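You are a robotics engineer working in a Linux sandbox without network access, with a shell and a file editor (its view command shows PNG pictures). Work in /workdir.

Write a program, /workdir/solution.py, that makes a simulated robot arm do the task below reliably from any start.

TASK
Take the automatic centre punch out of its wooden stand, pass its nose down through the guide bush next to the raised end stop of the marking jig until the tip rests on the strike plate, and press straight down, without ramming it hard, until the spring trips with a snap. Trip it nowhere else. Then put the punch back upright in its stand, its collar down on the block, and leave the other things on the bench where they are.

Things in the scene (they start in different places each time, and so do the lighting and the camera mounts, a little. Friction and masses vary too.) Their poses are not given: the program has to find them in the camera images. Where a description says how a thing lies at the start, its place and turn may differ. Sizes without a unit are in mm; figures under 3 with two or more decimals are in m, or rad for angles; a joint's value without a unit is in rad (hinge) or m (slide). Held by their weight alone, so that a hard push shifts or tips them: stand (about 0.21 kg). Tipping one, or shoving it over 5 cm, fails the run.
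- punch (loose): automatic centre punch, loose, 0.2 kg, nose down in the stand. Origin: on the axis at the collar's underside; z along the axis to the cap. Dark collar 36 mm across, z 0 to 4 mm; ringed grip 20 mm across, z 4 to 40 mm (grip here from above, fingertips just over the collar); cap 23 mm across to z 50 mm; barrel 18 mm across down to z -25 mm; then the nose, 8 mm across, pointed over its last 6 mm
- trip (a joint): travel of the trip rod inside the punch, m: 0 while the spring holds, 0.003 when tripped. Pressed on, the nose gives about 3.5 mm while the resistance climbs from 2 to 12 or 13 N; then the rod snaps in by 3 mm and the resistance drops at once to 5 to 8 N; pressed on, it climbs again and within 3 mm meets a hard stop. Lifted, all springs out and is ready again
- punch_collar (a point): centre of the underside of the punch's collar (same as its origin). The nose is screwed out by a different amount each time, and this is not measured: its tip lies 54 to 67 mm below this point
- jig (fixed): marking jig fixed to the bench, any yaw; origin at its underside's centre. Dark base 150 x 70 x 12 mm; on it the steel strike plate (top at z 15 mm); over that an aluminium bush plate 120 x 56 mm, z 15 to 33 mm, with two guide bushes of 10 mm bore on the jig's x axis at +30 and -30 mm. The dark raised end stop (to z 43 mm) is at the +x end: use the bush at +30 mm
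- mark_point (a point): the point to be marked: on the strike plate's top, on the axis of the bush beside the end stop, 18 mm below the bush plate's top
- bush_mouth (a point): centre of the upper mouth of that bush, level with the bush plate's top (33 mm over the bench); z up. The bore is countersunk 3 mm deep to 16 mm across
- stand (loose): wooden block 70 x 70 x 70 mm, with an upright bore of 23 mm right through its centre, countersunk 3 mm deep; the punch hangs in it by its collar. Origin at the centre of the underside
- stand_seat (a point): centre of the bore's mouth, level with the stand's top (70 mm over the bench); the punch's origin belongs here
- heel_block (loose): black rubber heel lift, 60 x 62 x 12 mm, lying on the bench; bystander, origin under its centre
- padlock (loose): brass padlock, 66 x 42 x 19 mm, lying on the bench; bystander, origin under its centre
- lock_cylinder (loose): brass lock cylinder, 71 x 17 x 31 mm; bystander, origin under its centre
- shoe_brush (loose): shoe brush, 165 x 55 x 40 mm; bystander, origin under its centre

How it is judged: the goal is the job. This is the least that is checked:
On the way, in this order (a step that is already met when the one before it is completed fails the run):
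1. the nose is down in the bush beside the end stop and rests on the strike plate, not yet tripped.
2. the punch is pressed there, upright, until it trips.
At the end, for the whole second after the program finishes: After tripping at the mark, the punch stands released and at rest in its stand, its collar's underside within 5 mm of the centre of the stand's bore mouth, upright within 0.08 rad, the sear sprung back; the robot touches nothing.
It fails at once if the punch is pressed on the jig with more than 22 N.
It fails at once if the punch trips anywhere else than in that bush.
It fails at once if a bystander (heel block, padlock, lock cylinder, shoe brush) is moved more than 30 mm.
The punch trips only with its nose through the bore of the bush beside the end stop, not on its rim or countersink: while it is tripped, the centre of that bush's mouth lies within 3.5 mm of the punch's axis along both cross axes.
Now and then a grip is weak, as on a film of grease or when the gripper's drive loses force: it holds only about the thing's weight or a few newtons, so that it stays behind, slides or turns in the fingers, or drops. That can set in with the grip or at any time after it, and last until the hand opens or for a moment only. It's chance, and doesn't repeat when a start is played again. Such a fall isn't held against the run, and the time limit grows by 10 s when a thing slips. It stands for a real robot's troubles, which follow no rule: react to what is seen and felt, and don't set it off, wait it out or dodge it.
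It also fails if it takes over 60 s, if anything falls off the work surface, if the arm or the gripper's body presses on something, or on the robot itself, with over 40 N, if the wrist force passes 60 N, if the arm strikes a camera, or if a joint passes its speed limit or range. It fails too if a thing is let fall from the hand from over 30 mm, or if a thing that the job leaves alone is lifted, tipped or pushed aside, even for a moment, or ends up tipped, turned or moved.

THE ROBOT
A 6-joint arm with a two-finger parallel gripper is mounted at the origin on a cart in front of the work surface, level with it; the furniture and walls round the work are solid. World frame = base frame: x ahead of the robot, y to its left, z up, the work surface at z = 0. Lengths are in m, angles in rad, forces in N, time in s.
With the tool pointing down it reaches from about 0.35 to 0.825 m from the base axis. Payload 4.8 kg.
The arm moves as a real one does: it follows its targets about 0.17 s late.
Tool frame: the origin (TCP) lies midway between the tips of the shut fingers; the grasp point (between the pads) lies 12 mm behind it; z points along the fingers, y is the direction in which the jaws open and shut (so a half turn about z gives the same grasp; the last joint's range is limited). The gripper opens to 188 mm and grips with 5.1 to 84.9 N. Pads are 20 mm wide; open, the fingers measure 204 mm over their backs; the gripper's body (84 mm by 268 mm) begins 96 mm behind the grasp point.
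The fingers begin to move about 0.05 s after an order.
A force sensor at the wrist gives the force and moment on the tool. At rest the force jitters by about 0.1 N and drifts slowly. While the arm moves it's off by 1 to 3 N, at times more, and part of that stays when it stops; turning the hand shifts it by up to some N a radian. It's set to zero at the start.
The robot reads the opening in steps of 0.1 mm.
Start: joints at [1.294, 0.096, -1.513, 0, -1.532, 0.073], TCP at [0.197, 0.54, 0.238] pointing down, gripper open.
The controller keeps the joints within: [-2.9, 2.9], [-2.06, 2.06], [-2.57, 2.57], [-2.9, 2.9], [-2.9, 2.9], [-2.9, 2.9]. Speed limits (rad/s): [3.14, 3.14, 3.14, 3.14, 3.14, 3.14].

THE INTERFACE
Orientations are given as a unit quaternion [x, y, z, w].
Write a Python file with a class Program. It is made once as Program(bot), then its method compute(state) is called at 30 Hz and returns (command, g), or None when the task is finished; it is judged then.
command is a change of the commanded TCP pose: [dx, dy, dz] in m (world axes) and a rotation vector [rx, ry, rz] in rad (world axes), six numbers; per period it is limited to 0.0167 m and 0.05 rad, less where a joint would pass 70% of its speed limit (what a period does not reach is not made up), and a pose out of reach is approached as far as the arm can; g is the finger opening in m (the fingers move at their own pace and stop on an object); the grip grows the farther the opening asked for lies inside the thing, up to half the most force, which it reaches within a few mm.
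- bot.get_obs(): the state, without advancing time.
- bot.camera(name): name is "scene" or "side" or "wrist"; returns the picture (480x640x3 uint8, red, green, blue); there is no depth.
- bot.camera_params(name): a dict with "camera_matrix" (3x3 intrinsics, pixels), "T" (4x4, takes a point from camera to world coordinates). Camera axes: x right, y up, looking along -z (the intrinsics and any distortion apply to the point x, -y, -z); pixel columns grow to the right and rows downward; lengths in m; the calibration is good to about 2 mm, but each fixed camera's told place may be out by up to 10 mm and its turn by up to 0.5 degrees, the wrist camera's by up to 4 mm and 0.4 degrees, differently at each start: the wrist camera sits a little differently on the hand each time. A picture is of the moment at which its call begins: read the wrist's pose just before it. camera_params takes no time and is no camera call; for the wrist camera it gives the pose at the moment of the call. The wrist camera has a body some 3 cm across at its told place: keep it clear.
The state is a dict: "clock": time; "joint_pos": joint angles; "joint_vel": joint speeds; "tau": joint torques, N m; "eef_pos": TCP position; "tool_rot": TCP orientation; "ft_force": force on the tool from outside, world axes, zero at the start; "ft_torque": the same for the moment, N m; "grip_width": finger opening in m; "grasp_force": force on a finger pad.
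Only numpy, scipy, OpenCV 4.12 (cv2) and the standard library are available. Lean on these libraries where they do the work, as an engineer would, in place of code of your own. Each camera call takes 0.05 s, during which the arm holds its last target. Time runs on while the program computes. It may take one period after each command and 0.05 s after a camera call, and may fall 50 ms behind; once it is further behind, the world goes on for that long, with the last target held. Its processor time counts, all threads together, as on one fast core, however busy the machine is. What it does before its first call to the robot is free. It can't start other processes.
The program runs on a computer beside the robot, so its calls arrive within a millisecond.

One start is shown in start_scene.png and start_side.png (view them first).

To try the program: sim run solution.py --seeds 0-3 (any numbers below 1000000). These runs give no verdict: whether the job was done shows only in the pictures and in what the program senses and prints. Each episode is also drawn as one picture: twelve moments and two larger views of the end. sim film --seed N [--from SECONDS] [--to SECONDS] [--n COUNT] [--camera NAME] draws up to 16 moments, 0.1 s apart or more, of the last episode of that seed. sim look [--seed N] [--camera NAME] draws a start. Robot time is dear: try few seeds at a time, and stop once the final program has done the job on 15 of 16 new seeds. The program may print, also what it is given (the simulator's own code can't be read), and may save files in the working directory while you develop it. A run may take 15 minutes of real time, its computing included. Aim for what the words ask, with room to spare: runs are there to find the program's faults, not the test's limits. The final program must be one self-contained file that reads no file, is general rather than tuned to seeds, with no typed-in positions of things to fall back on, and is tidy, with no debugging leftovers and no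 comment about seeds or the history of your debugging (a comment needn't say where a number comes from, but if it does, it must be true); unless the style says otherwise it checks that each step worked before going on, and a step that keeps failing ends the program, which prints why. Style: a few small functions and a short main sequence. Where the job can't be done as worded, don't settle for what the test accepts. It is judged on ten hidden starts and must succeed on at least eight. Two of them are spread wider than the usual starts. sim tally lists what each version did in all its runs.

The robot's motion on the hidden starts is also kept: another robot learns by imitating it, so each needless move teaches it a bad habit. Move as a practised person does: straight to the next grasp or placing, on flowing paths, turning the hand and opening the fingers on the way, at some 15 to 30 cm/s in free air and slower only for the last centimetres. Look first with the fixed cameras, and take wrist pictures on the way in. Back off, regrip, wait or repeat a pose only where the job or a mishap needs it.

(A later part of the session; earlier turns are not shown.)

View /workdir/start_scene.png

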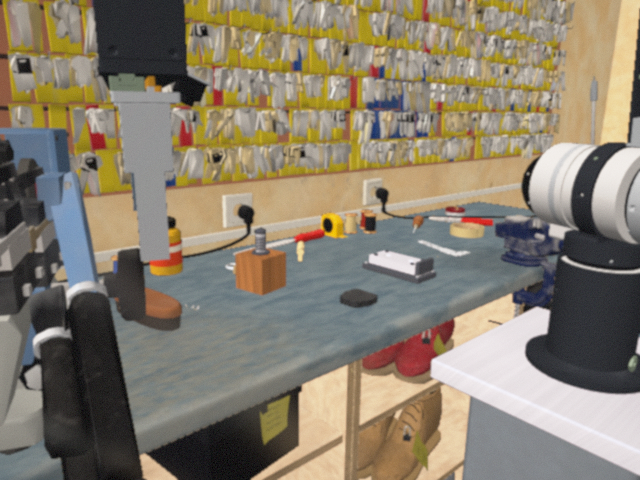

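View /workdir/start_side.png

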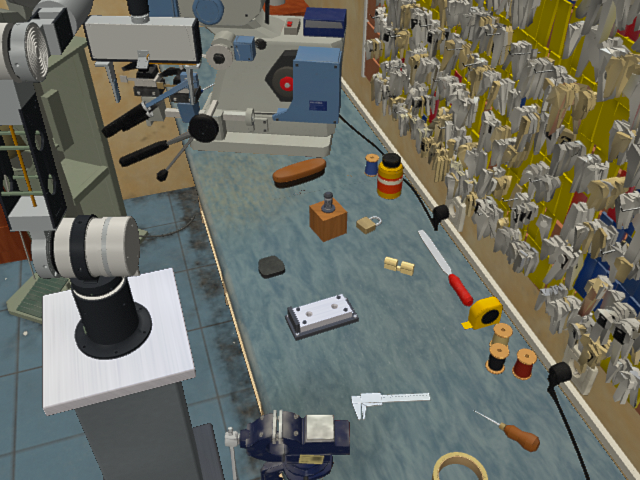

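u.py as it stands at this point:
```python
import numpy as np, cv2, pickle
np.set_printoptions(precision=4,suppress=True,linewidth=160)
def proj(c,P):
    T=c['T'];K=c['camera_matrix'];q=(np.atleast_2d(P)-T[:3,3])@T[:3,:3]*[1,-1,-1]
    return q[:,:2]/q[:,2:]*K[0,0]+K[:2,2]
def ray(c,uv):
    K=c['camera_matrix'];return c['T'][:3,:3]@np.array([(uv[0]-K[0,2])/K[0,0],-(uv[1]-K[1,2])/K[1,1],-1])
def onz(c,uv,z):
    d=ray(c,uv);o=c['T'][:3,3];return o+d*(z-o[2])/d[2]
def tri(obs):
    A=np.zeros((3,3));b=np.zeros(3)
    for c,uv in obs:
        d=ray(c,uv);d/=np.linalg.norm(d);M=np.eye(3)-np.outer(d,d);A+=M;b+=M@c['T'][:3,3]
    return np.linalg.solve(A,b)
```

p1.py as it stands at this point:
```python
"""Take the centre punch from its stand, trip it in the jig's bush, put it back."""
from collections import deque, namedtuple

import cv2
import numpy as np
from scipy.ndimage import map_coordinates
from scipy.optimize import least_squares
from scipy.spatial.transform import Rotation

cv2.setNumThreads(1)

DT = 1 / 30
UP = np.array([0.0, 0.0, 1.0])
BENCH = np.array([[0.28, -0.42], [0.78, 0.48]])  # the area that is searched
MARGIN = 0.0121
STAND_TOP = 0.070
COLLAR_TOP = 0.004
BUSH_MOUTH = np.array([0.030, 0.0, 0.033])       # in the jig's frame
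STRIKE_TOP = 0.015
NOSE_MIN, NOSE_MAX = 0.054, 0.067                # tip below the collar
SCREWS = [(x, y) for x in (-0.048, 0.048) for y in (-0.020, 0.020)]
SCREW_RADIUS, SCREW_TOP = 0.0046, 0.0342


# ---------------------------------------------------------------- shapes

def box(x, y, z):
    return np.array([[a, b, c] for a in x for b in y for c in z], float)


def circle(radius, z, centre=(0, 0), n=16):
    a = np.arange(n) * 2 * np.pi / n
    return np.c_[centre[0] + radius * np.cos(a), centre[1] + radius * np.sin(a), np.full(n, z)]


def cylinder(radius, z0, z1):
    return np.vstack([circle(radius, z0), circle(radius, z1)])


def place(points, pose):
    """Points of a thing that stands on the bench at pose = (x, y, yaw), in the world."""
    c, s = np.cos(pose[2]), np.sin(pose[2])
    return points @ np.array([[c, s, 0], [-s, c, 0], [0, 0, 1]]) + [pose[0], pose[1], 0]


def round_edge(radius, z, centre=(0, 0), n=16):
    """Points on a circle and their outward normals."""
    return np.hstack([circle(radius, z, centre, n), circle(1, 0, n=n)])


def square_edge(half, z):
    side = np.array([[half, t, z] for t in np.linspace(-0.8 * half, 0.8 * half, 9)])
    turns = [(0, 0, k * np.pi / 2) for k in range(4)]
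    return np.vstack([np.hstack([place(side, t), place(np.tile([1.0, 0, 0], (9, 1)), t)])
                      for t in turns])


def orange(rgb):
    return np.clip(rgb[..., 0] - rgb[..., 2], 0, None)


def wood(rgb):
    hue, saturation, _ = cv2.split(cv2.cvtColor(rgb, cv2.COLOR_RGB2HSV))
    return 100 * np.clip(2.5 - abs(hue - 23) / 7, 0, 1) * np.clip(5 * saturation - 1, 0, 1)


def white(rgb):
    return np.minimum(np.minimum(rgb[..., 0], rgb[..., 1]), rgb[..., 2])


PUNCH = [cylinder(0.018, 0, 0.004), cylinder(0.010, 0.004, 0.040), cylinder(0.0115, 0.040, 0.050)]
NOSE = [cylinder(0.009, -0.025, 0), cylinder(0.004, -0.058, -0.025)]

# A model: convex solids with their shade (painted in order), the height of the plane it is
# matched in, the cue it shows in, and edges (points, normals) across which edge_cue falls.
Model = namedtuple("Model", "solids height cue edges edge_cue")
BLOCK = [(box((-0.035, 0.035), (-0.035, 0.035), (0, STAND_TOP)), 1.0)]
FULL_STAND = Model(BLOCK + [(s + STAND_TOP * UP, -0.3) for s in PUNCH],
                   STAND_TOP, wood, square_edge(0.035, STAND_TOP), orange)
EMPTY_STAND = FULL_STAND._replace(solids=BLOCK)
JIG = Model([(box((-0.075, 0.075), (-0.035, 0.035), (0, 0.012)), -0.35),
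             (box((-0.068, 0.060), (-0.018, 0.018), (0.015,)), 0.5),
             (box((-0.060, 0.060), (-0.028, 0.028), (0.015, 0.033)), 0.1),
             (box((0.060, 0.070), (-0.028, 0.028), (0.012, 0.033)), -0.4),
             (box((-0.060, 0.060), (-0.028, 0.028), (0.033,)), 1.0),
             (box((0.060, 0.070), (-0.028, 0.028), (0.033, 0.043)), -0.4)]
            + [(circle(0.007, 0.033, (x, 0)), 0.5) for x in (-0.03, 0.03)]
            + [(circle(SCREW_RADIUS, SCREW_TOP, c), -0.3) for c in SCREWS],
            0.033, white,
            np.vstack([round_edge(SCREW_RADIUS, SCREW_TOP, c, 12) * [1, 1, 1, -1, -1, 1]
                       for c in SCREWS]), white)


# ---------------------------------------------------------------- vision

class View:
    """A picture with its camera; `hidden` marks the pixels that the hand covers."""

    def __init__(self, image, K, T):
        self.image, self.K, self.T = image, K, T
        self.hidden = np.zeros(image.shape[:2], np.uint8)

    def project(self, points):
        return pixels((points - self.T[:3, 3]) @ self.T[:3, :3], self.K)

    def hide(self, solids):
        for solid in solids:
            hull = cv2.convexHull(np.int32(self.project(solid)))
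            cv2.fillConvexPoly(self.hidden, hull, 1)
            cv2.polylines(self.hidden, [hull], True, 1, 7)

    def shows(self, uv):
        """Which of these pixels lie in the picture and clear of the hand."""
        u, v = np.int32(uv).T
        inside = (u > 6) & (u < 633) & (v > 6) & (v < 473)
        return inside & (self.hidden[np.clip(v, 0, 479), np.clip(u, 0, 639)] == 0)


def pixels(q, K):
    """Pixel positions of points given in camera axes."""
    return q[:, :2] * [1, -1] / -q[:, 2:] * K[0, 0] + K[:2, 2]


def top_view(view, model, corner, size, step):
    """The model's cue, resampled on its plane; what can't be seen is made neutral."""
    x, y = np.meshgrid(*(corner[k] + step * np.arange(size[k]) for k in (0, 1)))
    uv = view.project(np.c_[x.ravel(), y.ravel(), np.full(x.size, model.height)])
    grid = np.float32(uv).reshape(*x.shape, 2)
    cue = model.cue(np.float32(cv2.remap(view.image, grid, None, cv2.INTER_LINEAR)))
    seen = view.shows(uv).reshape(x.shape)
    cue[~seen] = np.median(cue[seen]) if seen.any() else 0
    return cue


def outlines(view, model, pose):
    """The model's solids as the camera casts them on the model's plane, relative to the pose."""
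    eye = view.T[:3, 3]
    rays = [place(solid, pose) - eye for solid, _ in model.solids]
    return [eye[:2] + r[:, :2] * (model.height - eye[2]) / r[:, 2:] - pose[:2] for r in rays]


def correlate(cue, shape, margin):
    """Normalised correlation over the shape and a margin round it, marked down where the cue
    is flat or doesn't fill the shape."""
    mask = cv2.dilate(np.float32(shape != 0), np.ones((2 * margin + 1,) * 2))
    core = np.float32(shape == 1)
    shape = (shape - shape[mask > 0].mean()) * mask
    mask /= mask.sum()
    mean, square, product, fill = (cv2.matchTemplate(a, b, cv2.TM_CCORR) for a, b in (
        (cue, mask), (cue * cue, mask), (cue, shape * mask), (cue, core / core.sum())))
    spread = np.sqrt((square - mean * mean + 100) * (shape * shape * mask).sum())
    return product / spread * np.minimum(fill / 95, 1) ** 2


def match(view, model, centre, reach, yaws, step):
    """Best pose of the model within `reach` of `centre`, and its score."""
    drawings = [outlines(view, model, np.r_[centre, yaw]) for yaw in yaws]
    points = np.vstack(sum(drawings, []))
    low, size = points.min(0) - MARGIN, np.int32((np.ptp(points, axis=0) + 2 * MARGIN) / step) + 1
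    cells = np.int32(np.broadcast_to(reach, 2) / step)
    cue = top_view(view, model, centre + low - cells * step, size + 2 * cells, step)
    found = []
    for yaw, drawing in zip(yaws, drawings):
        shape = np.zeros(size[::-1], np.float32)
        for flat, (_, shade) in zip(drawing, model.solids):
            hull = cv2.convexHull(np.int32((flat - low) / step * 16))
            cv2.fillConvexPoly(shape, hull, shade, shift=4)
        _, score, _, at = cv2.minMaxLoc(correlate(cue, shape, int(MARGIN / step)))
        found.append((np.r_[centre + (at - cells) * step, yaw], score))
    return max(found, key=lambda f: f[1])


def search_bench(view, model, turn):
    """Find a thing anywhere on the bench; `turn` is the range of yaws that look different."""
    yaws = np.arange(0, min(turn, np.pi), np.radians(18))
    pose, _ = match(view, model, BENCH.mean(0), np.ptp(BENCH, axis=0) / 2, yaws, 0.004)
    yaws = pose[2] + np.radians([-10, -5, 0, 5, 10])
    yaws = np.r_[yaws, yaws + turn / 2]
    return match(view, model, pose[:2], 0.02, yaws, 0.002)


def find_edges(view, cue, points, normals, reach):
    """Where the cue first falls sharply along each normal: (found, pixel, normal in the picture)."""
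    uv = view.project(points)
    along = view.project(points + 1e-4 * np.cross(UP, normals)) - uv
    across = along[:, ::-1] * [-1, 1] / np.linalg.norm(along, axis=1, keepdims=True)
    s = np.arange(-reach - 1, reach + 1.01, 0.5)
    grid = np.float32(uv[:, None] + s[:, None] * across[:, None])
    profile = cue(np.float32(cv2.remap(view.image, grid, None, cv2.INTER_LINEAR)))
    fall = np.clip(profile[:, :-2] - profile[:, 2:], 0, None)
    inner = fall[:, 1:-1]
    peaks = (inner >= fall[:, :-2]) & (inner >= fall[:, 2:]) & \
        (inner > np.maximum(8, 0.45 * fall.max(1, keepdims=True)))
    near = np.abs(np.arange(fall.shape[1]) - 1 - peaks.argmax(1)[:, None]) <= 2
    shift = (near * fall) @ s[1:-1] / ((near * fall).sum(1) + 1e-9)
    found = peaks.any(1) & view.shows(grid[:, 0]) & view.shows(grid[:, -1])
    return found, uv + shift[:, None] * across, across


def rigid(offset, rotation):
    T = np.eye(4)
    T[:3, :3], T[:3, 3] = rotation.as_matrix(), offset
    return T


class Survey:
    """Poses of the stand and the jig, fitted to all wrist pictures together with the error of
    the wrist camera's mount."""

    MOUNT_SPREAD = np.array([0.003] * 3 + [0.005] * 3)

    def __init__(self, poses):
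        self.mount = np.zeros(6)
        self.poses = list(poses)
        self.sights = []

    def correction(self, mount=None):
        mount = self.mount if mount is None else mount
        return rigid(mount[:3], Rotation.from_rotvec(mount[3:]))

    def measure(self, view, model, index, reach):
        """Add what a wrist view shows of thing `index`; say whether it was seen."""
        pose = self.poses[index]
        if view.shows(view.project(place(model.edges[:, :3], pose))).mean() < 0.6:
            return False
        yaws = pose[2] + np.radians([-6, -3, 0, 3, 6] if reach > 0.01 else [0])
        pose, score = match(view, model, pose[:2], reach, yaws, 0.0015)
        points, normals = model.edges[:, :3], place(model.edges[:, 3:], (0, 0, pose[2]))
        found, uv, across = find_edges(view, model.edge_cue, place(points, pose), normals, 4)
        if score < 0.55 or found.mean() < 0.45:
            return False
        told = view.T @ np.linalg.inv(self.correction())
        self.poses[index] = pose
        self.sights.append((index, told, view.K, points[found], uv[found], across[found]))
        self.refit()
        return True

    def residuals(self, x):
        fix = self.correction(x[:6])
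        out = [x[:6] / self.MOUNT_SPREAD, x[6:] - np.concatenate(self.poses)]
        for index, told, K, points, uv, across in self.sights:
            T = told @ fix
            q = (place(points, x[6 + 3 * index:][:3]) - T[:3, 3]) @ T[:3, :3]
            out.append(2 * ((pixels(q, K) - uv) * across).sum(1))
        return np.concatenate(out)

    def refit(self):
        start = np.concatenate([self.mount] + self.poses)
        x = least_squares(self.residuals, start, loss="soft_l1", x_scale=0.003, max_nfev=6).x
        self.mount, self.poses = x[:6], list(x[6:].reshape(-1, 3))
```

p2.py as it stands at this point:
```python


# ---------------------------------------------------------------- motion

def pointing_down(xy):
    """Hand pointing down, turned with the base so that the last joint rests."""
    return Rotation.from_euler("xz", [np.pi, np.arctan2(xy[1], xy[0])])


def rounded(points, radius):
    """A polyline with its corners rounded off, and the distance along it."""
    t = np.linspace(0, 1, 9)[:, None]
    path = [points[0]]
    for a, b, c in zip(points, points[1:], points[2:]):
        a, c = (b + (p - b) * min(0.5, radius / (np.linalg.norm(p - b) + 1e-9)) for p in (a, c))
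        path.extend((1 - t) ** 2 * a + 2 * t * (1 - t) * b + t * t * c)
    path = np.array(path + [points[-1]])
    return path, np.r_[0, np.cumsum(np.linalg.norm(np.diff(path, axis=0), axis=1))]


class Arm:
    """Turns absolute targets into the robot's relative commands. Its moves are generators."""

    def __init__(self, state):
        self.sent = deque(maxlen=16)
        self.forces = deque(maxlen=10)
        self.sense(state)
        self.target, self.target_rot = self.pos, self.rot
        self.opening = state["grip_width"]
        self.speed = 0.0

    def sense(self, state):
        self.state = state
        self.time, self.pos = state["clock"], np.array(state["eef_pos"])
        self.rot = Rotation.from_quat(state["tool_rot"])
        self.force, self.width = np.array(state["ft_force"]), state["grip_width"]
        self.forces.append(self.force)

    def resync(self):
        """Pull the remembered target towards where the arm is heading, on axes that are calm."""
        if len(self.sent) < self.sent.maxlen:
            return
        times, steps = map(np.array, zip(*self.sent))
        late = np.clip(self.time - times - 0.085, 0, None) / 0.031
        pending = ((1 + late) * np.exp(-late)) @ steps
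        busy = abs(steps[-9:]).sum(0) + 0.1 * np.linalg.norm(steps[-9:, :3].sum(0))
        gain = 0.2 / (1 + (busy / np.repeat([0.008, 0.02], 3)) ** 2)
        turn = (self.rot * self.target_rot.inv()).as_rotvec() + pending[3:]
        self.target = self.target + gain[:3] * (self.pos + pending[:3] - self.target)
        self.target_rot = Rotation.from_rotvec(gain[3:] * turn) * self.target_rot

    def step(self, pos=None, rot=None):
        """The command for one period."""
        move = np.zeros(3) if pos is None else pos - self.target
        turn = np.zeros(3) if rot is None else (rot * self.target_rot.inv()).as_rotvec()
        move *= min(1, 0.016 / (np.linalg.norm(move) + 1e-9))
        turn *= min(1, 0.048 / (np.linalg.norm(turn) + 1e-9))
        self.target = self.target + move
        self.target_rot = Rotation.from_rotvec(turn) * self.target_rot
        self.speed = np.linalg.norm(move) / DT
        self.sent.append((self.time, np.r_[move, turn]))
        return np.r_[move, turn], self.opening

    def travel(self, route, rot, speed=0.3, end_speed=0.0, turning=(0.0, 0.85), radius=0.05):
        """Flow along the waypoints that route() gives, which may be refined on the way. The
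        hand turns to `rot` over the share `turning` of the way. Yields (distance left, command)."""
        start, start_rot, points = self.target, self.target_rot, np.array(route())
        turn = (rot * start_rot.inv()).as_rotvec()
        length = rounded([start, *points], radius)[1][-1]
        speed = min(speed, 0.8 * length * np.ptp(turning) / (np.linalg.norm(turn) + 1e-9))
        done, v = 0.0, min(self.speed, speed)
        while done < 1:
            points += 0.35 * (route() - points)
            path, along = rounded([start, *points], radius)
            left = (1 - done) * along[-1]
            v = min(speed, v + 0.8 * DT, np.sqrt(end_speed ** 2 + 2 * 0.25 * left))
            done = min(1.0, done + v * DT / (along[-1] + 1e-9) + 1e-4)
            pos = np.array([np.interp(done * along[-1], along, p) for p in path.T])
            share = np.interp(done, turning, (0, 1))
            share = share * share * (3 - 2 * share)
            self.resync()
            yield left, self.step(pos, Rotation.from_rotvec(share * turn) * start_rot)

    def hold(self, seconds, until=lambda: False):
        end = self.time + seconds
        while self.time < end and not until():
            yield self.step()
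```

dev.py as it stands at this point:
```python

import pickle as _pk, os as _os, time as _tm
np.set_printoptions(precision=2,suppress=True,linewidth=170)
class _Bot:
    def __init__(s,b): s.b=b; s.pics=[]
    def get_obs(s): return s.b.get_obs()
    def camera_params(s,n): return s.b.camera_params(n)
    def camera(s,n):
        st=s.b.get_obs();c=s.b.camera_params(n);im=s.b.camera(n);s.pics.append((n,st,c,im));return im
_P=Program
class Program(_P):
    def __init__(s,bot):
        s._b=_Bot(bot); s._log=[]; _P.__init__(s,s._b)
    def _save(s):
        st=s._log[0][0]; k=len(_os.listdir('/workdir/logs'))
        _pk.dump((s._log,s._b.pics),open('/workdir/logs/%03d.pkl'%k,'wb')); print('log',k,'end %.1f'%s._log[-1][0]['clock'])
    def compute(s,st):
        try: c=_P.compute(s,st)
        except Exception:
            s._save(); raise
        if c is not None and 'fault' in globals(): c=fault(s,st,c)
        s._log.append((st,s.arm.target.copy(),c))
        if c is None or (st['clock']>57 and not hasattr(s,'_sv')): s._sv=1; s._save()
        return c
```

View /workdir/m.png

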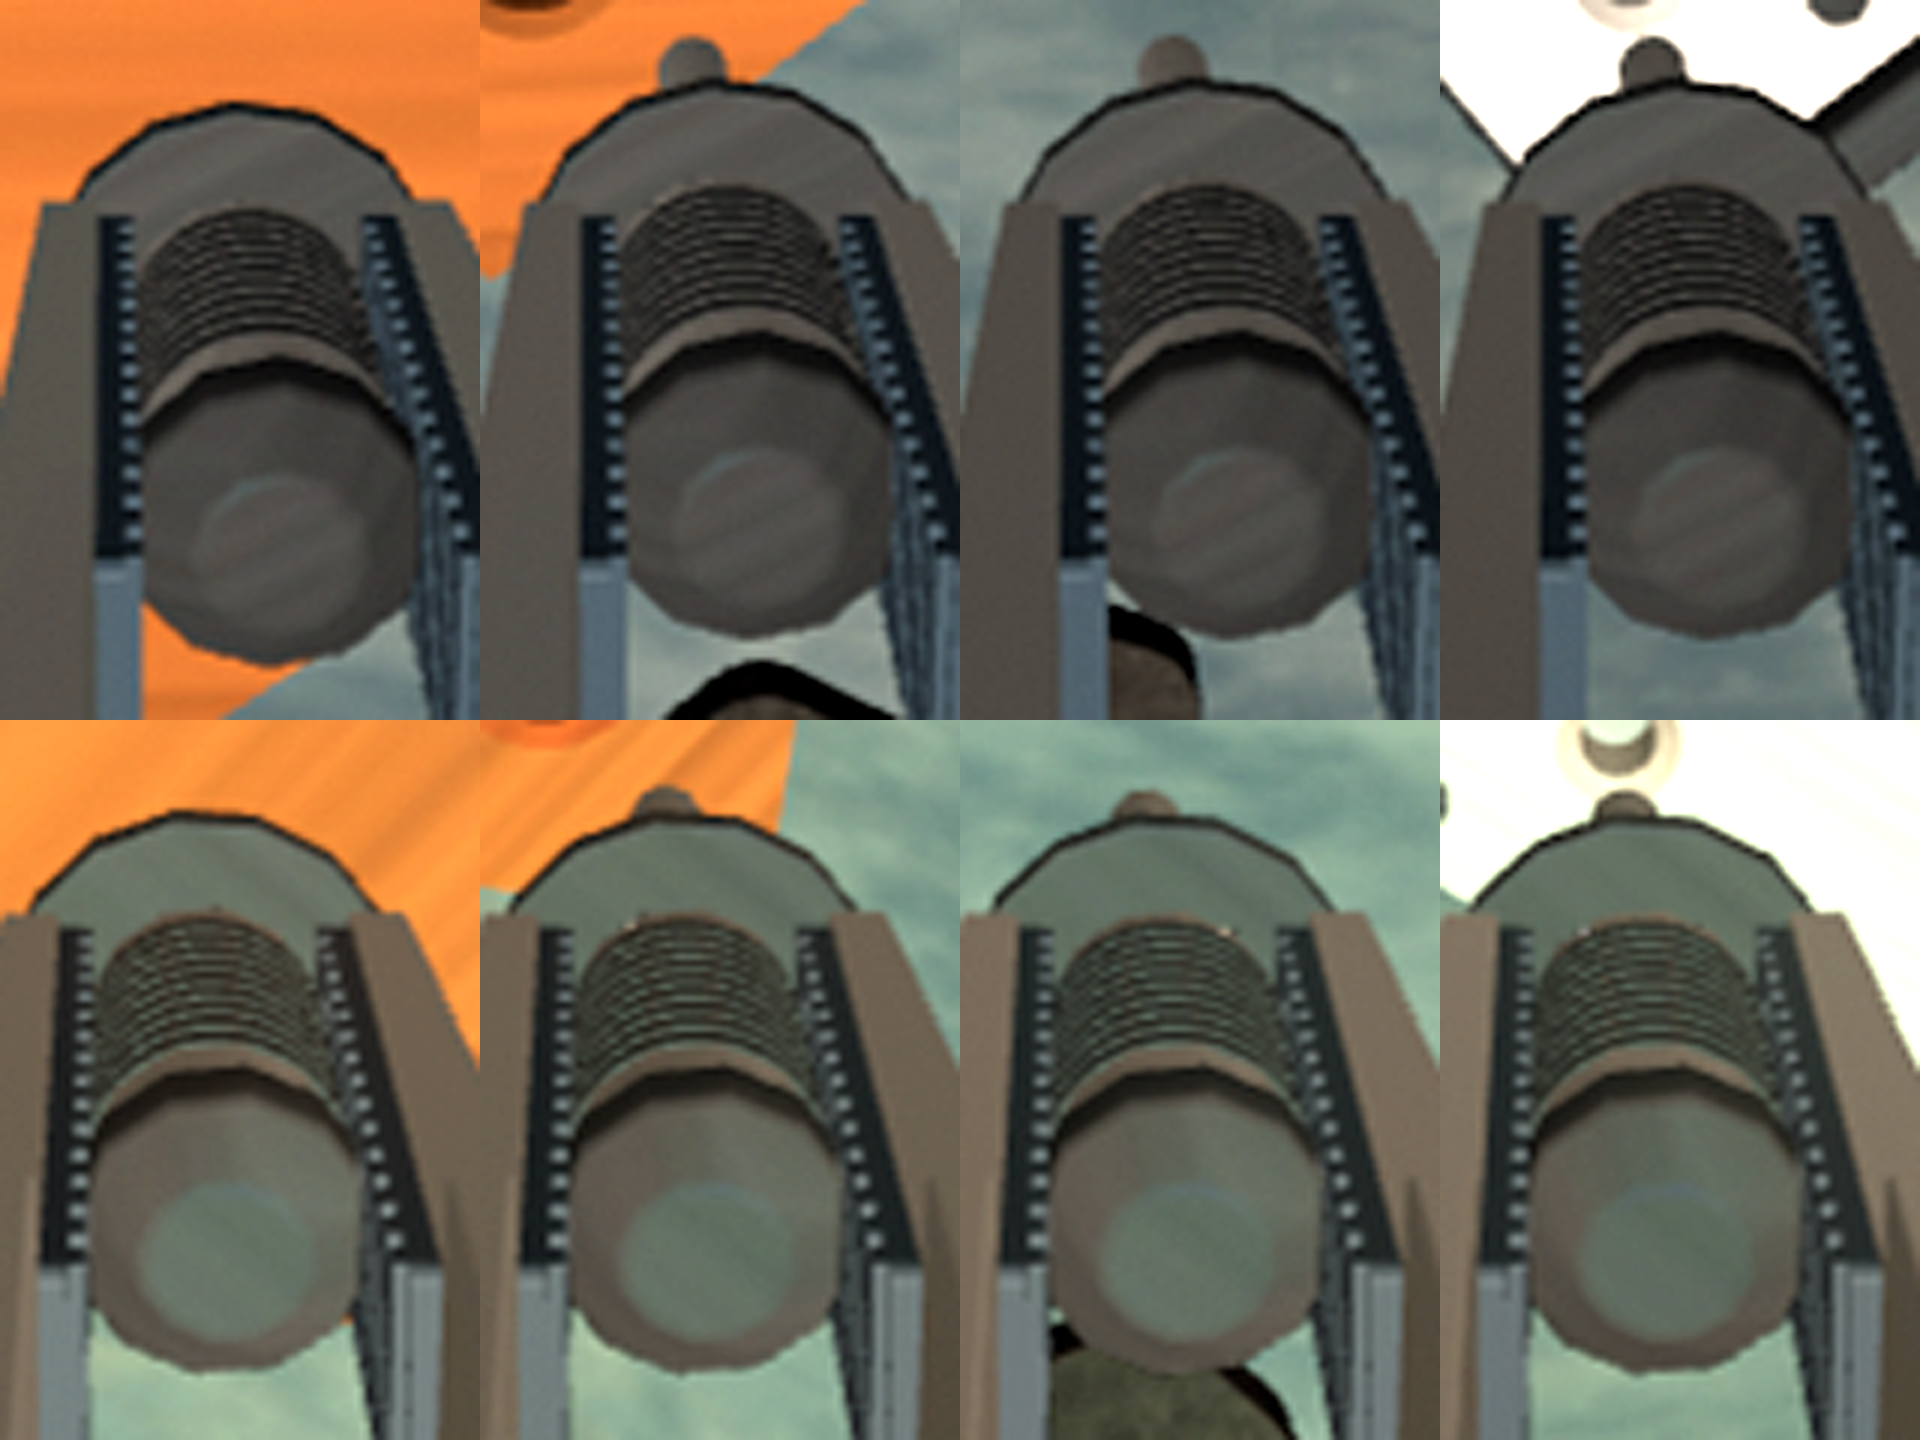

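```bash
cd /workdir; cat > p1b.py <<'E'


def arc(radius, z, side):
    a = np.linspace(-0.7, 0.7, 9)
    return np.c_[side * radius * np.cos(a), radius * np.sin(a), np.full(9, z)]


# Rims of the held punch, +x facing the camera: the collar's top and bottom, the grip's foot, the
# cap's foot and its far side. RIM_SIGNS says whether the picture brightens downwards across them.
RIMS = np.array([arc(0.0178, 0.004, 1), arc(0.0180, 0.0, 1), arc(0.010, 0.006, 1),
                 arc(0.0114, 0.040, 1), arc(0.0114, 0.046, -1)])
RIM_SIGNS = np.array([1, -1, -1, -1, 0])


def in_hand(points, holds):
    """Points of the punch in the tool frame, for holds (x, y, z of the collar, pitch)."""
    x, y, z, pitch = np.moveaxis(np.asarray(holds)[..., None], -2, 0)
    c, s = np.cos(pitch), np.sin(pitch)
    px, py, pz = points.T
    return np.stack([x + c * px - s * pz, y + py + 0 * c, z - s * px - c * pz], -1)


def rim_scores(view, hand, holds):
    """How well each hold explains the picture."""
    grey = np.log(np.float32(cv2.cvtColor(view.image, cv2.COLOR_RGB2GRAY)) + 10)
    slope = np.tanh(cv2.Sobel(cv2.GaussianBlur(grey, (0, 0), 0.7), -1, 0, 1))
    T = np.linalg.inv(hand) @ view.T
    q = (in_hand(RIMS.reshape(-1, 3), holds).reshape(-1, 3) - T[:3, 3]) @ T[:3, :3]
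    grid = np.float32(pixels(q, view.K)).reshape(len(holds), -1, 2)
    rims = cv2.remap(slope, grid, None, cv2.INTER_LINEAR).reshape(len(holds), len(RIMS), -1).mean(2)
    return np.where(RIM_SIGNS, rims * RIM_SIGNS, abs(rims)).mean(1)


def fit_hold(view, hand, hold, steps, counts):
    """The best hold on a grid round `hold`, refined twice, and its score."""
    steps, counts = np.array(steps), np.array(counts)
    for _ in range(3):
        axes = [h + step * np.arange(-n, n + 1) for h, step, n in zip(hold, steps, counts)]
        holds = np.stack(np.meshgrid(*axes), -1).reshape(-1, 4)
        scores = rim_scores(view, hand, holds)
        hold, steps, counts = holds[scores.argmax()], steps / 2.5, np.minimum(counts, 4)
    return hold, scores.max()
E
cat p1.py p1b.py > pp.py; cat > t3.py <<'E'
from u import *
from pp import *
import time
np.set_printoptions(precision=1)
out=[]
for k,m in ((0,[-0.9,1.4,-1,3,-.6,-11]),(1,[1,1,-1,2,0,-7])):
  log,pics=pickle.load(open('logs/%03d.pkl'%k,'rb'));h=None
  S=Survey([]);S.mount=np.array(m)*1e-3
  for n,st,c,im in pics:
    if n!='wrist' or st['grip_width']>.022: continue
    v=View(im,c['camera_matrix'],c['T']@S.correction());hand=rigid(st['eef_pos'],Rotation.from_quat(st['tool_rot']))
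    if h is None:
        h,s=fit_hold(v,hand,[0,0,st['eef_pos'][2]-.07,0],[.0005,.0007,0,0],[10,6,0,0]);print('ref',h*1e3,s)
        # per-rim best vertical offsets
        grey=np.log(np.float32(cv2.cvtColor(im,cv2.COLOR_RGB2GRAY))+10);sl=np.tanh(cv2.Sobel(cv2.GaussianBlur(grey,(0,0),.7),-1,0,1))
        for r in RIMS:
            uv=v.project(in_hand(r,h)@hand[:3,:3].T+hand[:3,3]);print(np.array([map_coordinates(sl,[uv[:,1]+d,uv[:,0]],order=1).mean() for d in np.arange(-3,3.1,.5)])*10)
    t=time.process_time();h2,s=fit_hold(v,hand,[0,h[1],.014,0],[.0008,0,.003,.035],[14,0,4,11]);t=time.process_time()-t
    print('%.2f'%st['clock'],h2*1e3,'%.2f %.2f t %.3f'%(s,rim_scores(v,hand,[h])[0],t))
E
python3 t3.py
```

```text
ref [-0.5  0.7  4.5  0. ] 0.749267315864563
[-9.1 -9.6 -9.5 -7.6 -2.7  3.5  7.   7.7  6.8  4.9  2.7  1.1  0.3]
[-0.4 -1.  -2.3 -4.4 -6.8 -8.6 -9.4 -9.6 -8.7 -5.3  0.6  5.5  7.5]
[-0.5 -0.8 -2.3 -4.1 -6.  -7.6 -7.8 -7.4 -5.6 -3.2 -1.7 -0.8 -0.5]
[ 8.   6.8  4.5  0.7 -3.5 -6.6 -8.5 -9.3 -9.4 -8.5 -6.6 -3.1  0.6]
[ 6.5  8.2  8.9  9.   8.3  7.   4.7  2.1  0.3 -0.8 -1.2 -1.4 -1.4]
4.36 [-2.1  0.7  9.1 12.6] 0.84 0.75 t 0.221
4.44 [-2.1  0.7  9.1 12.6] 0.84 0.75 t 0.098
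4.72 [ 0.   0.7 10.3 26.6] 0.84 -0.23 t 0.097
5.01 [ 0.   0.7 10.3 26.6] 0.81 -0.24 t 0.096
5.29 [-0.3  0.7 10.3 21. ] 0.84 -0.18 t 0.111
5.58 [1.6 0.7 4.4 8.4] 0.72 -0.19 t 0.108
5.86 [ 0.   0.7 10.3 26.6] 0.85 -0.25 t 0.098
6.14 [-0.3  0.7 10.8 26.6] 0.84 -0.25 t 0.096
6.42 [-0.5  0.7 11.2 26.6] 0.82 -0.24 t 0.110
6.71 [-0.3  0.7 10.8 26.6] 0.84 -0.23 t 0.109
6.76 [-0.3  0.7 10.8 26.6] 0.84 -0.24 t 0.111
10.11 [ -2.4   0.7  11.1 -19.6] 0.85 0.26 t 0.109
10.19 [ -2.4   0.7  11.1 -19.6] 0.84 0.27 t 0.111
10.47 [-1.7  0.7 11.  -5.6] 0.85 0.02 t 0.110
10.76 [-0.4  0.7 11.2 29.4] 0.82 -0.25 t 0.110
11.04 [-0.3  0.7 10.8 26.6] 0.83 -0.23 t 0.108
11.32 [ 0.   0.7 10.3 26.6] 0.85 -0.25 t 0.098
11.61 [ 0.   0.7 10.3 26.6] 0.83 -0.20 t 0.098
11.89 [ 0.   0.7 10.5 29.4] 0.82 -0.21 t 0.098
12.18 [ 0.   0.7 10.5 29.4] 0.82 -0.23 t 0.098
12.46 [ 0.   0.7 10.3 26.6] 0.85 -0.23 t 0.098
ref [-0.3 -1.   4.7  0. ] 0.7102686047554017
[-8.6 -9.3 -9.1 -6.9 -1.7  3.4  6.3  7.1  6.3  4.7  2.8  1.4  0.6]
[-0.1 -0.6 -1.6 -3.8 -6.4 -8.2 -9.2 -9.3 -8.2 -4.   1.8  5.5  7.1]
[-0.9 -2.1 -3.6 -5.2 -6.7 -7.3 -7.4 -5.7 -3.5 -2.1 -1.  -0.7 -0.7]
[ 6.3  4.3  1.6 -1.7 -4.7 -7.  -8.6 -9.  -8.6 -7.1 -4.8 -1.4  2.1]
[ 5.6  7.   7.8  8.   7.3  6.   4.1  2.4  0.9  0.1 -0.1 -0.1  0.1]
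3.83 [-2.4 -1.  10.9 19.6] 0.82 0.71 t 0.111
3.91 [-2.4 -1.  10.9 19.6] 0.82 0.71 t 0.097
4.19 [-2.  -1.  11.2 32.2] 0.83 0.70 t 0.096
4.47 [-1.9 -1.  11.2 37.8] 0.77 0.61 t 0.109
4.76 [-1.8 -1.  10.4 26.6] 0.82 0.69 t 0.098
5.04 [-2.2 -1.  10.6 21. ] 0.82 0.70 t 0.097
5.33 [-2.2 -1.  10.6 21. ] 0.81 0.70 t 0.097
5.61 [-3.1 -1.  13.5 29.4] 0.68 0.63 t 0.097
5.89 [-2.2 -1.  10.6 21. ] 0.81 0.70 t 0.097
6.17 [-2.6 -1.  11.4 21. ] 0.81 0.67 t 0.109
6.45 [-2.4 -1.  10.9 19.6] 0.80 0.69 t 0.097
6.73 [-2.4 -1.  10.9 19.6] 0.79 0.68 t 0.097
7.02 [-2.7 -1.  11.6 22.4] 0.78 0.63 t 0.109
7.30 [-2.4 -1.  11.1 21. ] 0.78 0.63 t 0.097
7.48 [-2.7 -1.  11.6 22.4] 0.78 0.63 t 0.097
11.37 [-2.8 -1.  11.2 14. ] 0.75 0.54 t 0.109
11.45 [-2.8 -1.  11.2 14. ] 0.75 0.55 t 0.097
11.73 [-2.1 -1.  10.6 23.8] 0.78 0.68 t 0.097
12.02 [-1.7 -1.  10.8 35. ] 0.80 0.58 t 0.109
12.30 [-1.5 -1.  10.5 35. ] 0.80 0.57 t 0.099
12.58 [-1.4 -1.  10.3 35. ] 0.81 0.57 t 0.097
12.87 [-1.4 -1.  10.3 35. ] 0.82 0.60 t 0.097
13.15 [-1.4 -1.  10.3 35. ] 0.83 0.60 t 0.097
13.43 [-1.4 -1.  10.3 35. ] 0.70 0.53 t 0.097
13.72 [-1.5 -1.  10.5 35. ] 0.82 0.57 t 0.097
14.00 [-1.5 -1.  10.5 35. ] 0.82 0.56 t 0.097
14.28 [-1.5 -1.  11.  40.6] 0.83 0.55 t 0.097
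14.57 [-1.4 -1.  11.  43.4] 0.79 0.47 t 0.097
14.85 [-1.7 -1.  10.8 35. ] 0.84 0.63 t 0.109
```

```bash
cd /workdir; python3 - <<'E'
s=open('p1b.py').read()
s=s.replace("np.linspace(-0.7, 0.7, 9)","np.linspace(-0.7, 0.7, 7)").replace("np.full(9, z)","np.full(7, z)")
s=s.replace("arc(0.0178, 0.004, 1), arc(0.0180, 0.0, 1), arc(0.010, 0.006, 1)","arc(0.0177, 0.004, 1), arc(0.0178, 0.0, 1), arc(0.010, 0.0056, 1)").replace("arc(0.0114, 0.040, 1), arc(0.0114, 0.046, -1)","arc(0.0112, 0.040, 1), arc(0.0112, 0.0448, -1)")
open('p1b.py','w').write(s)
E
cat p1.py p1b.py > pp.py; python3 t3.py
```

```text
ref [-0.6  0.8  4.5  0. ] 0.8668050408363343
[-9.6 -9.4 -7.9 -3.7  1.9  5.7  7.6  7.2  5.7  3.4  1.4  0.4 -0. ]
[-1.1 -2.5 -4.9 -7.3 -8.8 -9.6 -9.5 -8.2 -4.   1.5  5.7  7.8  7.2]
[-0.4 -0.7 -1.7 -3.6 -5.7 -7.2 -7.9 -7.5 -6.  -4.  -2.1 -1.1 -0.5]
[ 6.4  3.8 -0.5 -4.4 -7.2 -8.9 -9.4 -9.2 -8.  -5.6 -2.   1.6  4.2]
[ 0.1  1.3  3.3  5.6  7.4  8.6  8.9  8.7  7.7  5.9  3.6  1.3 -0.2]
4.36 [-0.7  0.8  5.   5.6] 0.87 0.87 t 0.137
4.44 [-0.7  0.8  5.   5.6] 0.87 0.87 t 0.112
4.72 [ 1.4  0.8  5.7 14. ] 0.86 -0.19 t 0.112
5.01 [ 1.2  0.8  6.2 14. ] 0.81 -0.22 t 0.111
5.29 [1.2 0.8 6.  8.4] 0.86 -0.16 t 0.097
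5.58 [ 1.   0.8  6.7 14. ] 0.76 -0.21 t 0.098
5.86 [ 1.3  0.8  6.2 14. ] 0.87 -0.21 t 0.112
6.14 [1.2 0.8 5.8 9.8] 0.83 -0.23 t 0.111
6.42 [ 1.1  0.8  6.3 12.6] 0.84 -0.23 t 0.112
6.71 [ 1.1  0.8  6.3 12.6] 0.85 -0.22 t 0.111
6.76 [ 0.8  0.8  7.3 18.2] 0.84 -0.22 t 0.111
10.11 [ -1.2   0.8   7.  -29.4] 0.84 0.17 t 0.111
10.19 [ -1.2   0.8   7.  -29.4] 0.84 0.17 t 0.097
10.47 [ -0.6   0.8   7.2 -15.4] 0.85 -0.12 t 0.111
10.76 [1.  0.8 6.1 7. ] 0.83 -0.23 t 0.112
11.04 [ 1.   0.8  6.8 15.4] 0.83 -0.22 t 0.112
11.32 [1.3 0.8 5.7 8.4] 0.86 -0.23 t 0.111
11.61 [1.3 0.8 5.7 8.4] 0.86 -0.13 t 0.102
11.89 [ 1.5  0.8  5.7 14. ] 0.84 -0.18 t 0.112
12.18 [ 1.4  0.8  6.2 19.6] 0.81 -0.20 t 0.097
12.46 [ 1.3  0.8  6.2 14. ] 0.86 -0.21 t 0.111
ref [-0.4 -1.   4.7  0. ] 0.8128961801528931
[-9.3 -9.3 -7.8 -4.4  1.   5.7  7.2  6.9  5.3  3.3  1.9  0.8  0.4]
[-0.5 -1.8 -3.8 -6.3 -8.3 -9.3 -9.2 -7.8 -4.5  0.9  5.7  7.3  7. ]
[-0.9 -2.  -3.6 -5.2 -6.5 -7.2 -7.1 -6.  -3.9 -2.1 -1.3 -1.2 -1.2]
[ 4.   1.  -2.5 -5.2 -7.7 -8.7 -9.  -8.4 -7.  -3.9 -0.4  2.6  5.3]
[-0.   1.1  2.5  4.4  6.3  7.5  8.1  7.9  7.   5.2  3.2  1.5  0.3]
3.83 [-0.4 -1.   4.9  0. ] 0.81 0.81 t 0.125
3.91 [-0.5 -1.   5.4  5.6] 0.81 0.81 t 0.112
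4.19 [ 0.  -1.   4.9 12.6] 0.82 0.76 t 0.112
4.47 [ 0.  -1.   5.4 18.2] 0.75 0.64 t 0.109
4.76 [-0.3 -1.   5.4 11.2] 0.81 0.78 t 0.098
5.04 [-0.4 -1.   5.4  5.6] 0.81 0.81 t 0.111
5.33 [-0.4 -1.   5.4  5.6] 0.81 0.80 t 0.114
5.61 [-2.5 -1.  12.  21. ] 0.66 0.65 t 0.112
5.89 [-0.4 -1.   5.4  5.6] 0.80 0.80 t 0.125
6.17 [-0.7 -1.   5.8  5.6] 0.78 0.78 t 0.112
6.45 [-0.4 -1.   4.9  0. ] 0.79 0.79 t 0.112
6.73 [-0.4 -1.   4.9  0. ] 0.79 0.79 t 0.109
7.02 [-0.7 -1.   5.5  0. ] 0.77 0.77 t 0.111
7.30 [-0.8 -1.   6.1  5.6] 0.76 0.76 t 0.099
7.48 [-0.5 -1.   5.   0. ] 0.77 0.77 t 0.111
11.37 [-1.1 -1.   5.7 -5.6] 0.74 0.67 t 0.111
11.45 [-1.1 -1.   5.7 -5.6] 0.73 0.67 t 0.099
11.73 [-0.3 -1.   4.9  5.6] 0.76 0.76 t 0.111
12.02 [-0.1 -1.   6.1 21. ] 0.77 0.65 t 0.110
12.30 [ 0.3 -1.   5.1 21. ] 0.79 0.57 t 0.110
12.58 [ 0.3 -1.   5.1 21. ] 0.79 0.57 t 0.112
12.87 [ 0.3 -1.   5.1 21. ] 0.81 0.59 t 0.111
13.15 [ 0.3 -1.   5.1 21. ] 0.81 0.60 t 0.112
13.43 [-1.9 -1.  12.2 35. ] 0.68 0.44 t 0.113
13.72 [ 0.2 -1.   5.2 21. ] 0.82 0.58 t 0.112
14.00 [ 0.1 -1.   5.7 21. ] 0.81 0.55 t 0.112
14.28 [ 0.1 -1.   5.7 21. ] 0.82 0.54 t 0.097
14.57 [ 0.4 -1.   5.5 26.6] 0.77 0.49 t 0.100
14.85 [ 0.2 -1.   5.1 15.4] 0.83 0.66 t 0.113
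```

```bash
cd /workdir; python3 - <<'E'
s=open('p1.py').read()
a=s.index('class Survey')
s=s[:a]+'''class Survey:
    """Poses of the stand and the jig, fitted to the wrist pictures together with the error of
    the wrist camera's mount."""

    MOUNT_SPREAD = np.array([0.002] * 3 + [0.005] * 3)

    def __init__(self, poses):
        self.mount = np.zeros(6)
        self.poses = list(poses)
        self.seen = [False] * len(poses)
        self.sights = []
        self.calibrating = True

    def correction(self, mount=None):
        mount = self.mount if mount is None else mount
        return rigid(mount[:3], Rotation.from_rotvec(mount[3:]))

    def in_view(self, view, model, index):
        return view.shows(view.project(place(model.edges[:, :3], self.poses[index]))).mean() > 0.65

    def measure(self, view, model, index):
        """Refine the pose of thing `index` with a wrist view; say whether it was seen."""
        pose = self.poses[index]
        if not self.in_view(view, model, index):
            return False
        reach, turns = (0.008, [0]) if self.seen[index] else (0.04, np.radians([-8, -4, 0, 4, 8]))
        pose, score = match(view, model, pose[:2], reach, pose[2] + np.array(turns), 0.0015)
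        points, normals = model.edges[:, :3], place(model.edges[:, 3:], (0, 0, pose[2]))
        found, uv, across = find_edges(view, model.edge_cue, place(points, pose), normals, 4)
        if score < 0.4 or found.mean() < 0.55:
            return False
        told = view.T @ np.linalg.inv(self.correction())
        sight = (told, view.K, points[found], uv[found], across[found])
        if self.calibrating:
            self.sights.append(sight)
            x = fit(lambda x: np.concatenate([x[3:] / self.MOUNT_SPREAD] + [
                self.misfit(s, x[:3], x[3:]) for s in self.sights]), np.r_[pose, self.mount])
            pose, self.mount = x[:3], x[3:]
        self.poses[index] = fit(lambda x: self.misfit(sight, x, self.mount), pose)
        self.seen[index] = True
        return True

    def misfit(self, sight, pose, mount):
        told, K, points, uv, across = sight
        T = told @ self.correction(mount)
        return ((pixels((place(points, pose) - T[:3, 3]) @ T[:3, :3], K) - uv) * across).sum(1) / 0.6


def fit(residuals, start):
    return least_squares(residuals, start, loss="cauchy", x_scale=0.003, max_nfev=8).x
'''
open('p1.py','w').write(s)
s=open('p1b.py').read()
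a=s.index('def rim_scores')
s=s[:a]+'''def fit_hold(view, hand, hold, steps, counts):
    """The hold near `hold` that best explains a wrist picture, and its score (at most 1)."""
    grey = np.log(np.float32(cv2.cvtColor(view.image, cv2.COLOR_RGB2GRAY)) + 10)
    slope = np.tanh(cv2.Sobel(cv2.GaussianBlur(grey, (0, 0), 0.7), -1, 0, 1))
    T = np.linalg.inv(hand) @ view.T
    best, steps, counts = hold, np.array(steps), np.array(counts)
    for _ in range(3):
        axes = [h + step * np.arange(-n, n + 1) for h, step, n in zip(best, steps, counts)]
        holds = np.stack(np.meshgrid(*axes), -1).reshape(-1, 4)
        q = (in_hand(RIMS.reshape(-1, 3), holds).reshape(-1, 3) - T[:3, 3]) @ T[:3, :3]
        grid = np.float32(pixels(q, view.K)).reshape(len(holds), -1, 2)
        rims = cv2.remap(slope, grid, None, cv2.INTER_LINEAR).reshape(-1, *RIMS.shape[:2]).mean(2)
        scores = np.where(RIM_SIGNS, rims * RIM_SIGNS, abs(rims)).mean(1)
        pick = (scores - np.minimum(abs(holds - hold) @ [3, 0, 5, 0.5], 0.08)).argmax()
        best, steps, counts = holds[pick], steps / 2.5, np.minimum(counts, 2)
    return best, scores[pick]
'''
open('p1b.py','w').write(s)
s=open('p2.py').read()
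s=s.replace("v + 0.8 * DT,","v + min(0.8, 0.15 + 4 * v) * DT,").replace("2 * 0.25 * left","2 * 0.3 * left")
s=s.replace("""    def hold(self""",'''    def brake(self):
        """Come to rest smoothly along the present direction."""
        step = self.sent[-1][1][:3]
        for share in np.linspace(1, 0, int(self.speed / 1.2 / DT) + 2)[1:]:
            yield self.step(self.target + share * step)

    def wait(self''')
s=s.replace("yield left, self.step","yield self.step").replace(" Yields (distance left, command).","")
open('p2.py','w').write(s)
E
cat > p3.py <<'E'


# ---------------------------------------------------------------- the job

THE_STAND, THE_JIG = 0, 1
OPEN, SHUT = 0.056, 0.012
GRIP_HEIGHT = 0.006    # fingertips over the collar's underside
CARRY_HEIGHT = 0.185   # of the collar: the nose clears the stand even if the punch slides


class Failure(Exception):
    """A step can't be done; the program ends."""


class Loose(Exception):
    """The punch is still in the fingers, but not firmly."""


class Lost(Exception):
    """The punch is no longer in the fingers."""


def hand_solids(width):
    """Fingers and gripper body in the tool frame."""
    w = width / 2
    return [box((-0.042, 0.042), (-0.134, 0.134), (-0.110, -0.108))] + [
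        box((-x, x), (side * w, side * (w + y)), z) for side in (1, -1)
        for x, y, z in ((0.012, 0.012, (-0.05, 0)), (0.016, 0.030, (-0.11, -0.05)))]


class Program:
    def __init__(self, bot):
        self.bot = bot
        self.arm = self.job = self.survey = None
        self.hold = None       # the punch in the hand: collar x, y, z and pitch
        self.looked = 0.0
        self.marked = False

    def compute(self, state):
        if self.job is None:
            self.arm, self.job = Arm(state), self.main()
        self.arm.sense(state)
        try:
            return next(self.job, None)
        except Failure as why:
            print("Stopped:", why)
            return None

    def main(self):
        self.find_things()
        for _ in range(5):
            try:
                yield from self.pick()
                if not self.marked:
                    yield from self.mark()
                yield from self.put_back()
            except Lost:
                print("%.2f The punch slipped out of the fingers."%self.arm.time)
                yield from self.retrieve()
            if self.marked:
                yield from self.withdraw()
                return
        raise Failure("the punch keeps slipping")

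    # ------------------------------------------------------------ seeing

    def view(self, name, shoot=True):
        """A camera's view now; without `shoot` only its geometry."""
        params = self.bot.camera_params(name)
        image = self.bot.camera(name) if shoot else None
        T = np.array(params["T"])
        view = View(image, np.array(params["camera_matrix"]),
                    T @ self.survey.correction() if name == "wrist" else T)
        if name == "wrist":
            solids = hand_solids(self.arm.width)
            if self.hold is not None:
                solids += [in_hand(s, self.hold) for s in PUNCH + NOSE]
            view.hide([self.arm.rot.apply(s) + self.arm.pos for s in solids])
        return view

    def look(self):
        """A wrist picture; a held punch is measured anew in it."""
        self.arm.sense(self.bot.get_obs())
        self.looked = self.arm.time
        view = self.view("wrist")
        if self.hold is not None:
            hand = rigid(self.arm.pos, self.arm.rot)
            hold, score = fit_hold(view, hand, self.hold, (0.0007, 0, 0.002, 0.02), (3, 0, 2, 2))
            if score < 0.62:
                centre = np.array([0, self.hold[1], 0.017, 0])
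                hold, score = fit_hold(view, hand, centre, (0.001, 0, 0.003, 0.04), (11, 0, 5, 10))
            print('  %.2f hold'%self.arm.time,hold*1e3,'%.2f'%score,'gf %.0f'%self.arm.state['grasp_force'])
            if score > 0.55:
                self.hold = hold
        return view

    def find_things(self):
        view = self.view("side")
        stand, stand_score = search_bench(view, FULL_STAND, np.pi / 2)
        jig, jig_score = search_bench(view, JIG, 2 * np.pi)
        if stand_score < 0.35 or jig_score < 0.5:
            raise Failure("the stand or the jig isn't to be seen on the bench")
        self.survey = Survey([stand, jig])

    def watching(self, move, model, index):
        """Pass a move on, with wrist pictures of the thing it heads for."""
        for command in move:
            yield command
            if self.hold is not None and self.arm.width < SHUT + 0.003:
                raise Lost
            if self.arm.time > self.looked + 0.3 and \
                    self.survey.in_view(self.view("wrist", shoot=False), model, index):
                ok=self.survey.measure(self.look(), model, index)
                print('  %.2f'%self.arm.time,index,ok,self.survey.mount*1e3,self.survey.poses[index]*1e3)

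    def seat(self, z):
        return np.r_[self.survey.poses[THE_STAND][:2], z]

    def bush(self, z):
        return np.r_[place(BUSH_MOUTH, self.survey.poses[THE_JIG])[:2], z]

    def collar(self):
        return self.arm.pos + self.arm.rot.apply(self.hold[:3])

    def upright(self, spot):
        """The hand's turn that holds the punch upright over a spot."""
        pitch = self.hold[3] if abs(self.hold[3]) > 0.03 else 0
        return pointing_down(spot) * Rotation.from_euler("y", -pitch)

    def hand_at(self, spot):
        """Where the hand must be for the collar to be at a spot."""
        return spot - self.upright(spot).apply(self.hold[:3])

    # ------------------------------------------------------------ doing

    def pick(self):
        """Grip the punch in its stand, fingertips just over the collar."""
        arm, grasp = self.arm, lambda: self.seat(STAND_TOP + GRIP_HEIGHT)
        arm.opening = OPEN
        near = np.linalg.norm(arm.pos[:2] - grasp()[:2]) < 0.012
        route = (lambda: [grasp()]) if near else (lambda: [self.seat(0.19), grasp()])
        yield from self.watching(arm.travel(route, lambda: pointing_down(grasp())), FULL_STAND, THE_STAND)
        if not self.survey.seen[THE_STAND]:
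            raise Failure("the wrist camera doesn't find the stand")
        self.survey.calibrating = False
        yield from self.grip(STAND_TOP)

    def grip(self, collar_height):
        arm = self.arm
        yield from arm.wait(0.05)
        arm.opening = SHUT
        yield from arm.wait(0.6, until=lambda: arm.state["grasp_force"] > 30)
        if not 0.017 < arm.width < 0.026:
            raise Lost
        view = self.look()
        guess = np.array([0, 0, arm.pos[2] - collar_height, 0])
        self.hold, score = fit_hold(view, rigid(arm.pos, arm.rot), guess, (0.0006, 0.0008, 0, 0), (10, 6, 0, 0))
        print('  %.2f grip'%arm.time,self.hold*1e3,score,arm.width,arm.state['grasp_force'])

    def carry(self, spot, end_height, model, index, **how):
        """Lift the punch clear, carry it over a spot and lower its collar to a height."""
        start = self.collar()
        def route():
            over = [np.r_[start[:2], CARRY_HEIGHT]] if np.linalg.norm((start - spot(0))[:2]) > 0.012 else []
            over += [spot(CARRY_HEIGHT)] if over else []
            return [self.hand_at(p) for p in over + [spot(end_height)]]
        move = self.arm.travel(route, lambda: self.upright(spot(0)), turning=(0.2, 0.8), radius=0.045, **how)
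        yield from self.watching(move, model, index)

    def mark(self):
        arm = self.arm
        yield from self.carry(self.bush, BUSH_MOUTH[2] + NOSE_MAX + 0.003, JIG, THE_JIG, end_speed=0.025)
        if not self.survey.seen[THE_JIG]:
            raise Failure("the wrist camera doesn't find the jig")
        rest = yield from self.lower(self.bush, STRIKE_TOP + NOSE_MIN - 0.025, 0.023)
        yield from arm.wait(0.15)
        self.look()
        print('  %.2f contact'%arm.time,self.collar()*1e3,arm.force-rest)
        if self.collar()[2] > STRIKE_TOP + NOSE_MAX + 0.0025:
            raise Failure("rim")
        self.marked = yield from self.press(rest)

    def lower(self, spot, lowest, speed):
        """Lower the punch over a spot until it meets something; return the unloaded force."""
        arm = self.arm
        history = deque([arm.force] * 15, maxlen=15)
        goal = self.hand_at(spot(lowest))
        while arm.target[2] > goal[2]:
            history.append(arm.force)
            rest = np.median(history, axis=0)
            if arm.width < SHUT + 0.003:
                raise Lost
            if arm.force[2] - rest[2] > 1.6:
                yield arm.step(np.r_[arm.target[:2], arm.pos[2] - 0.001])
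                break
            arm.resync()
            yield arm.step(np.r_[goal[:2], arm.target[2] - speed * DT])
        return rest

    def press(self, rest):
        """Press straight down until the force collapses; say whether it did."""
        arm, peak = self.arm, 0.0
        lowest = arm.target[2] - 0.035
        while arm.target[2] > lowest:
            load = arm.force[2] - rest[2]
            peak = max(peak, load)
            if peak > 10.5 and load < peak - 3:
                print('  %.2f snap'%arm.time,peak,load)
                return True
            if load > 17:
                break
            yield arm.step(arm.target - UP * DT * (0.006 if load > 1.5 else 0.015))
        return False

    def put_back(self):
        arm = self.arm
        yield from self.carry(self.seat, STAND_TOP + 0.004, EMPTY_STAND, THE_STAND, end_speed=0.015)
        yield from self.lower(self.seat, STAND_TOP - 0.004, 0.015)
        print('  %.2f seated'%arm.time,(self.collar()-self.seat(.07))*1e3)
        self.hold, arm.opening = None, OPEN
        yield from arm.wait(0.4, until=lambda: arm.width > 0.04)

    def withdraw(self):
        arm = self.arm
        top = np.r_[arm.target[:2], 0.15]
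        yield from arm.travel(lambda: [top], lambda: arm.target_rot)
        _, score = match(self.look(), FULL_STAND, self.seat(0)[:2], 0.004, [self.survey.poses[0][2]], 0.0015)
        print("done", score)

    def retrieve(self):
        arm=self.arm
        self.hold=None; arm.opening=OPEN
        yield from arm.brake()
        for _ in range(3):
            yield from arm.wait(0.5)
            self.look(); self.view('side'); self.view('scene')
        raise Failure("lost")
E
python3 - <<'E'
s=open('/workdir/p1.py').read()
s=s.replace("np.zeros(image.shape[:2], np.uint8)","np.zeros((480, 640), np.uint8)")
open('/workdir/p1.py','w').write(s)
s=open('/workdir/p2.py').read()
s=s.replace("turn = (rot * start_rot.inv()).as_rotvec()\n        length","turn = (rot() * start_rot.inv()).as_rotvec()\n        length")
s=s.replace("            points += 0.35 * (route() - points)\n","            points += 0.35 * (route() - points)\n            turn += 0.2 * ((rot() * start_rot.inv()).as_rotvec() - turn)\n")
open('/workdir/p2.py','w').write(s)
s=open('/workdir/dev.py').read()
s=s.replace("print('log',k,","print('weak',[round(l[0]['clock'],2) for i,l in enumerate(s._log) if i>8 and l[2] and all(m[2][1]<.02 for m in s._log[i-9:i]) and l[0]['grasp_force']<35][::3]);print('log',k,")
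open('/workdir/dev.py','w').write(s)
E
python3 -c "
from pp import *
for p in (.1,):
  ax=in_hand(np.array([[0,0,1.]]),[0,0,0,p]);print((pointing_down([1,0])*Rotation.from_euler('y',-p)).apply(ax))"
```

```text
Traceback (most recent call last):
  File "<string>", line 4, in <module>
    ax=in_hand(np.array([[0,0,1.]]),[0,0,0,p]);print((pointing_down([1,0])*Rotation.from_euler('y',-p)).apply(ax))
                                                      ^^^^^^^^^^^^^
NameError: name 'pointing_down' is not defined
```

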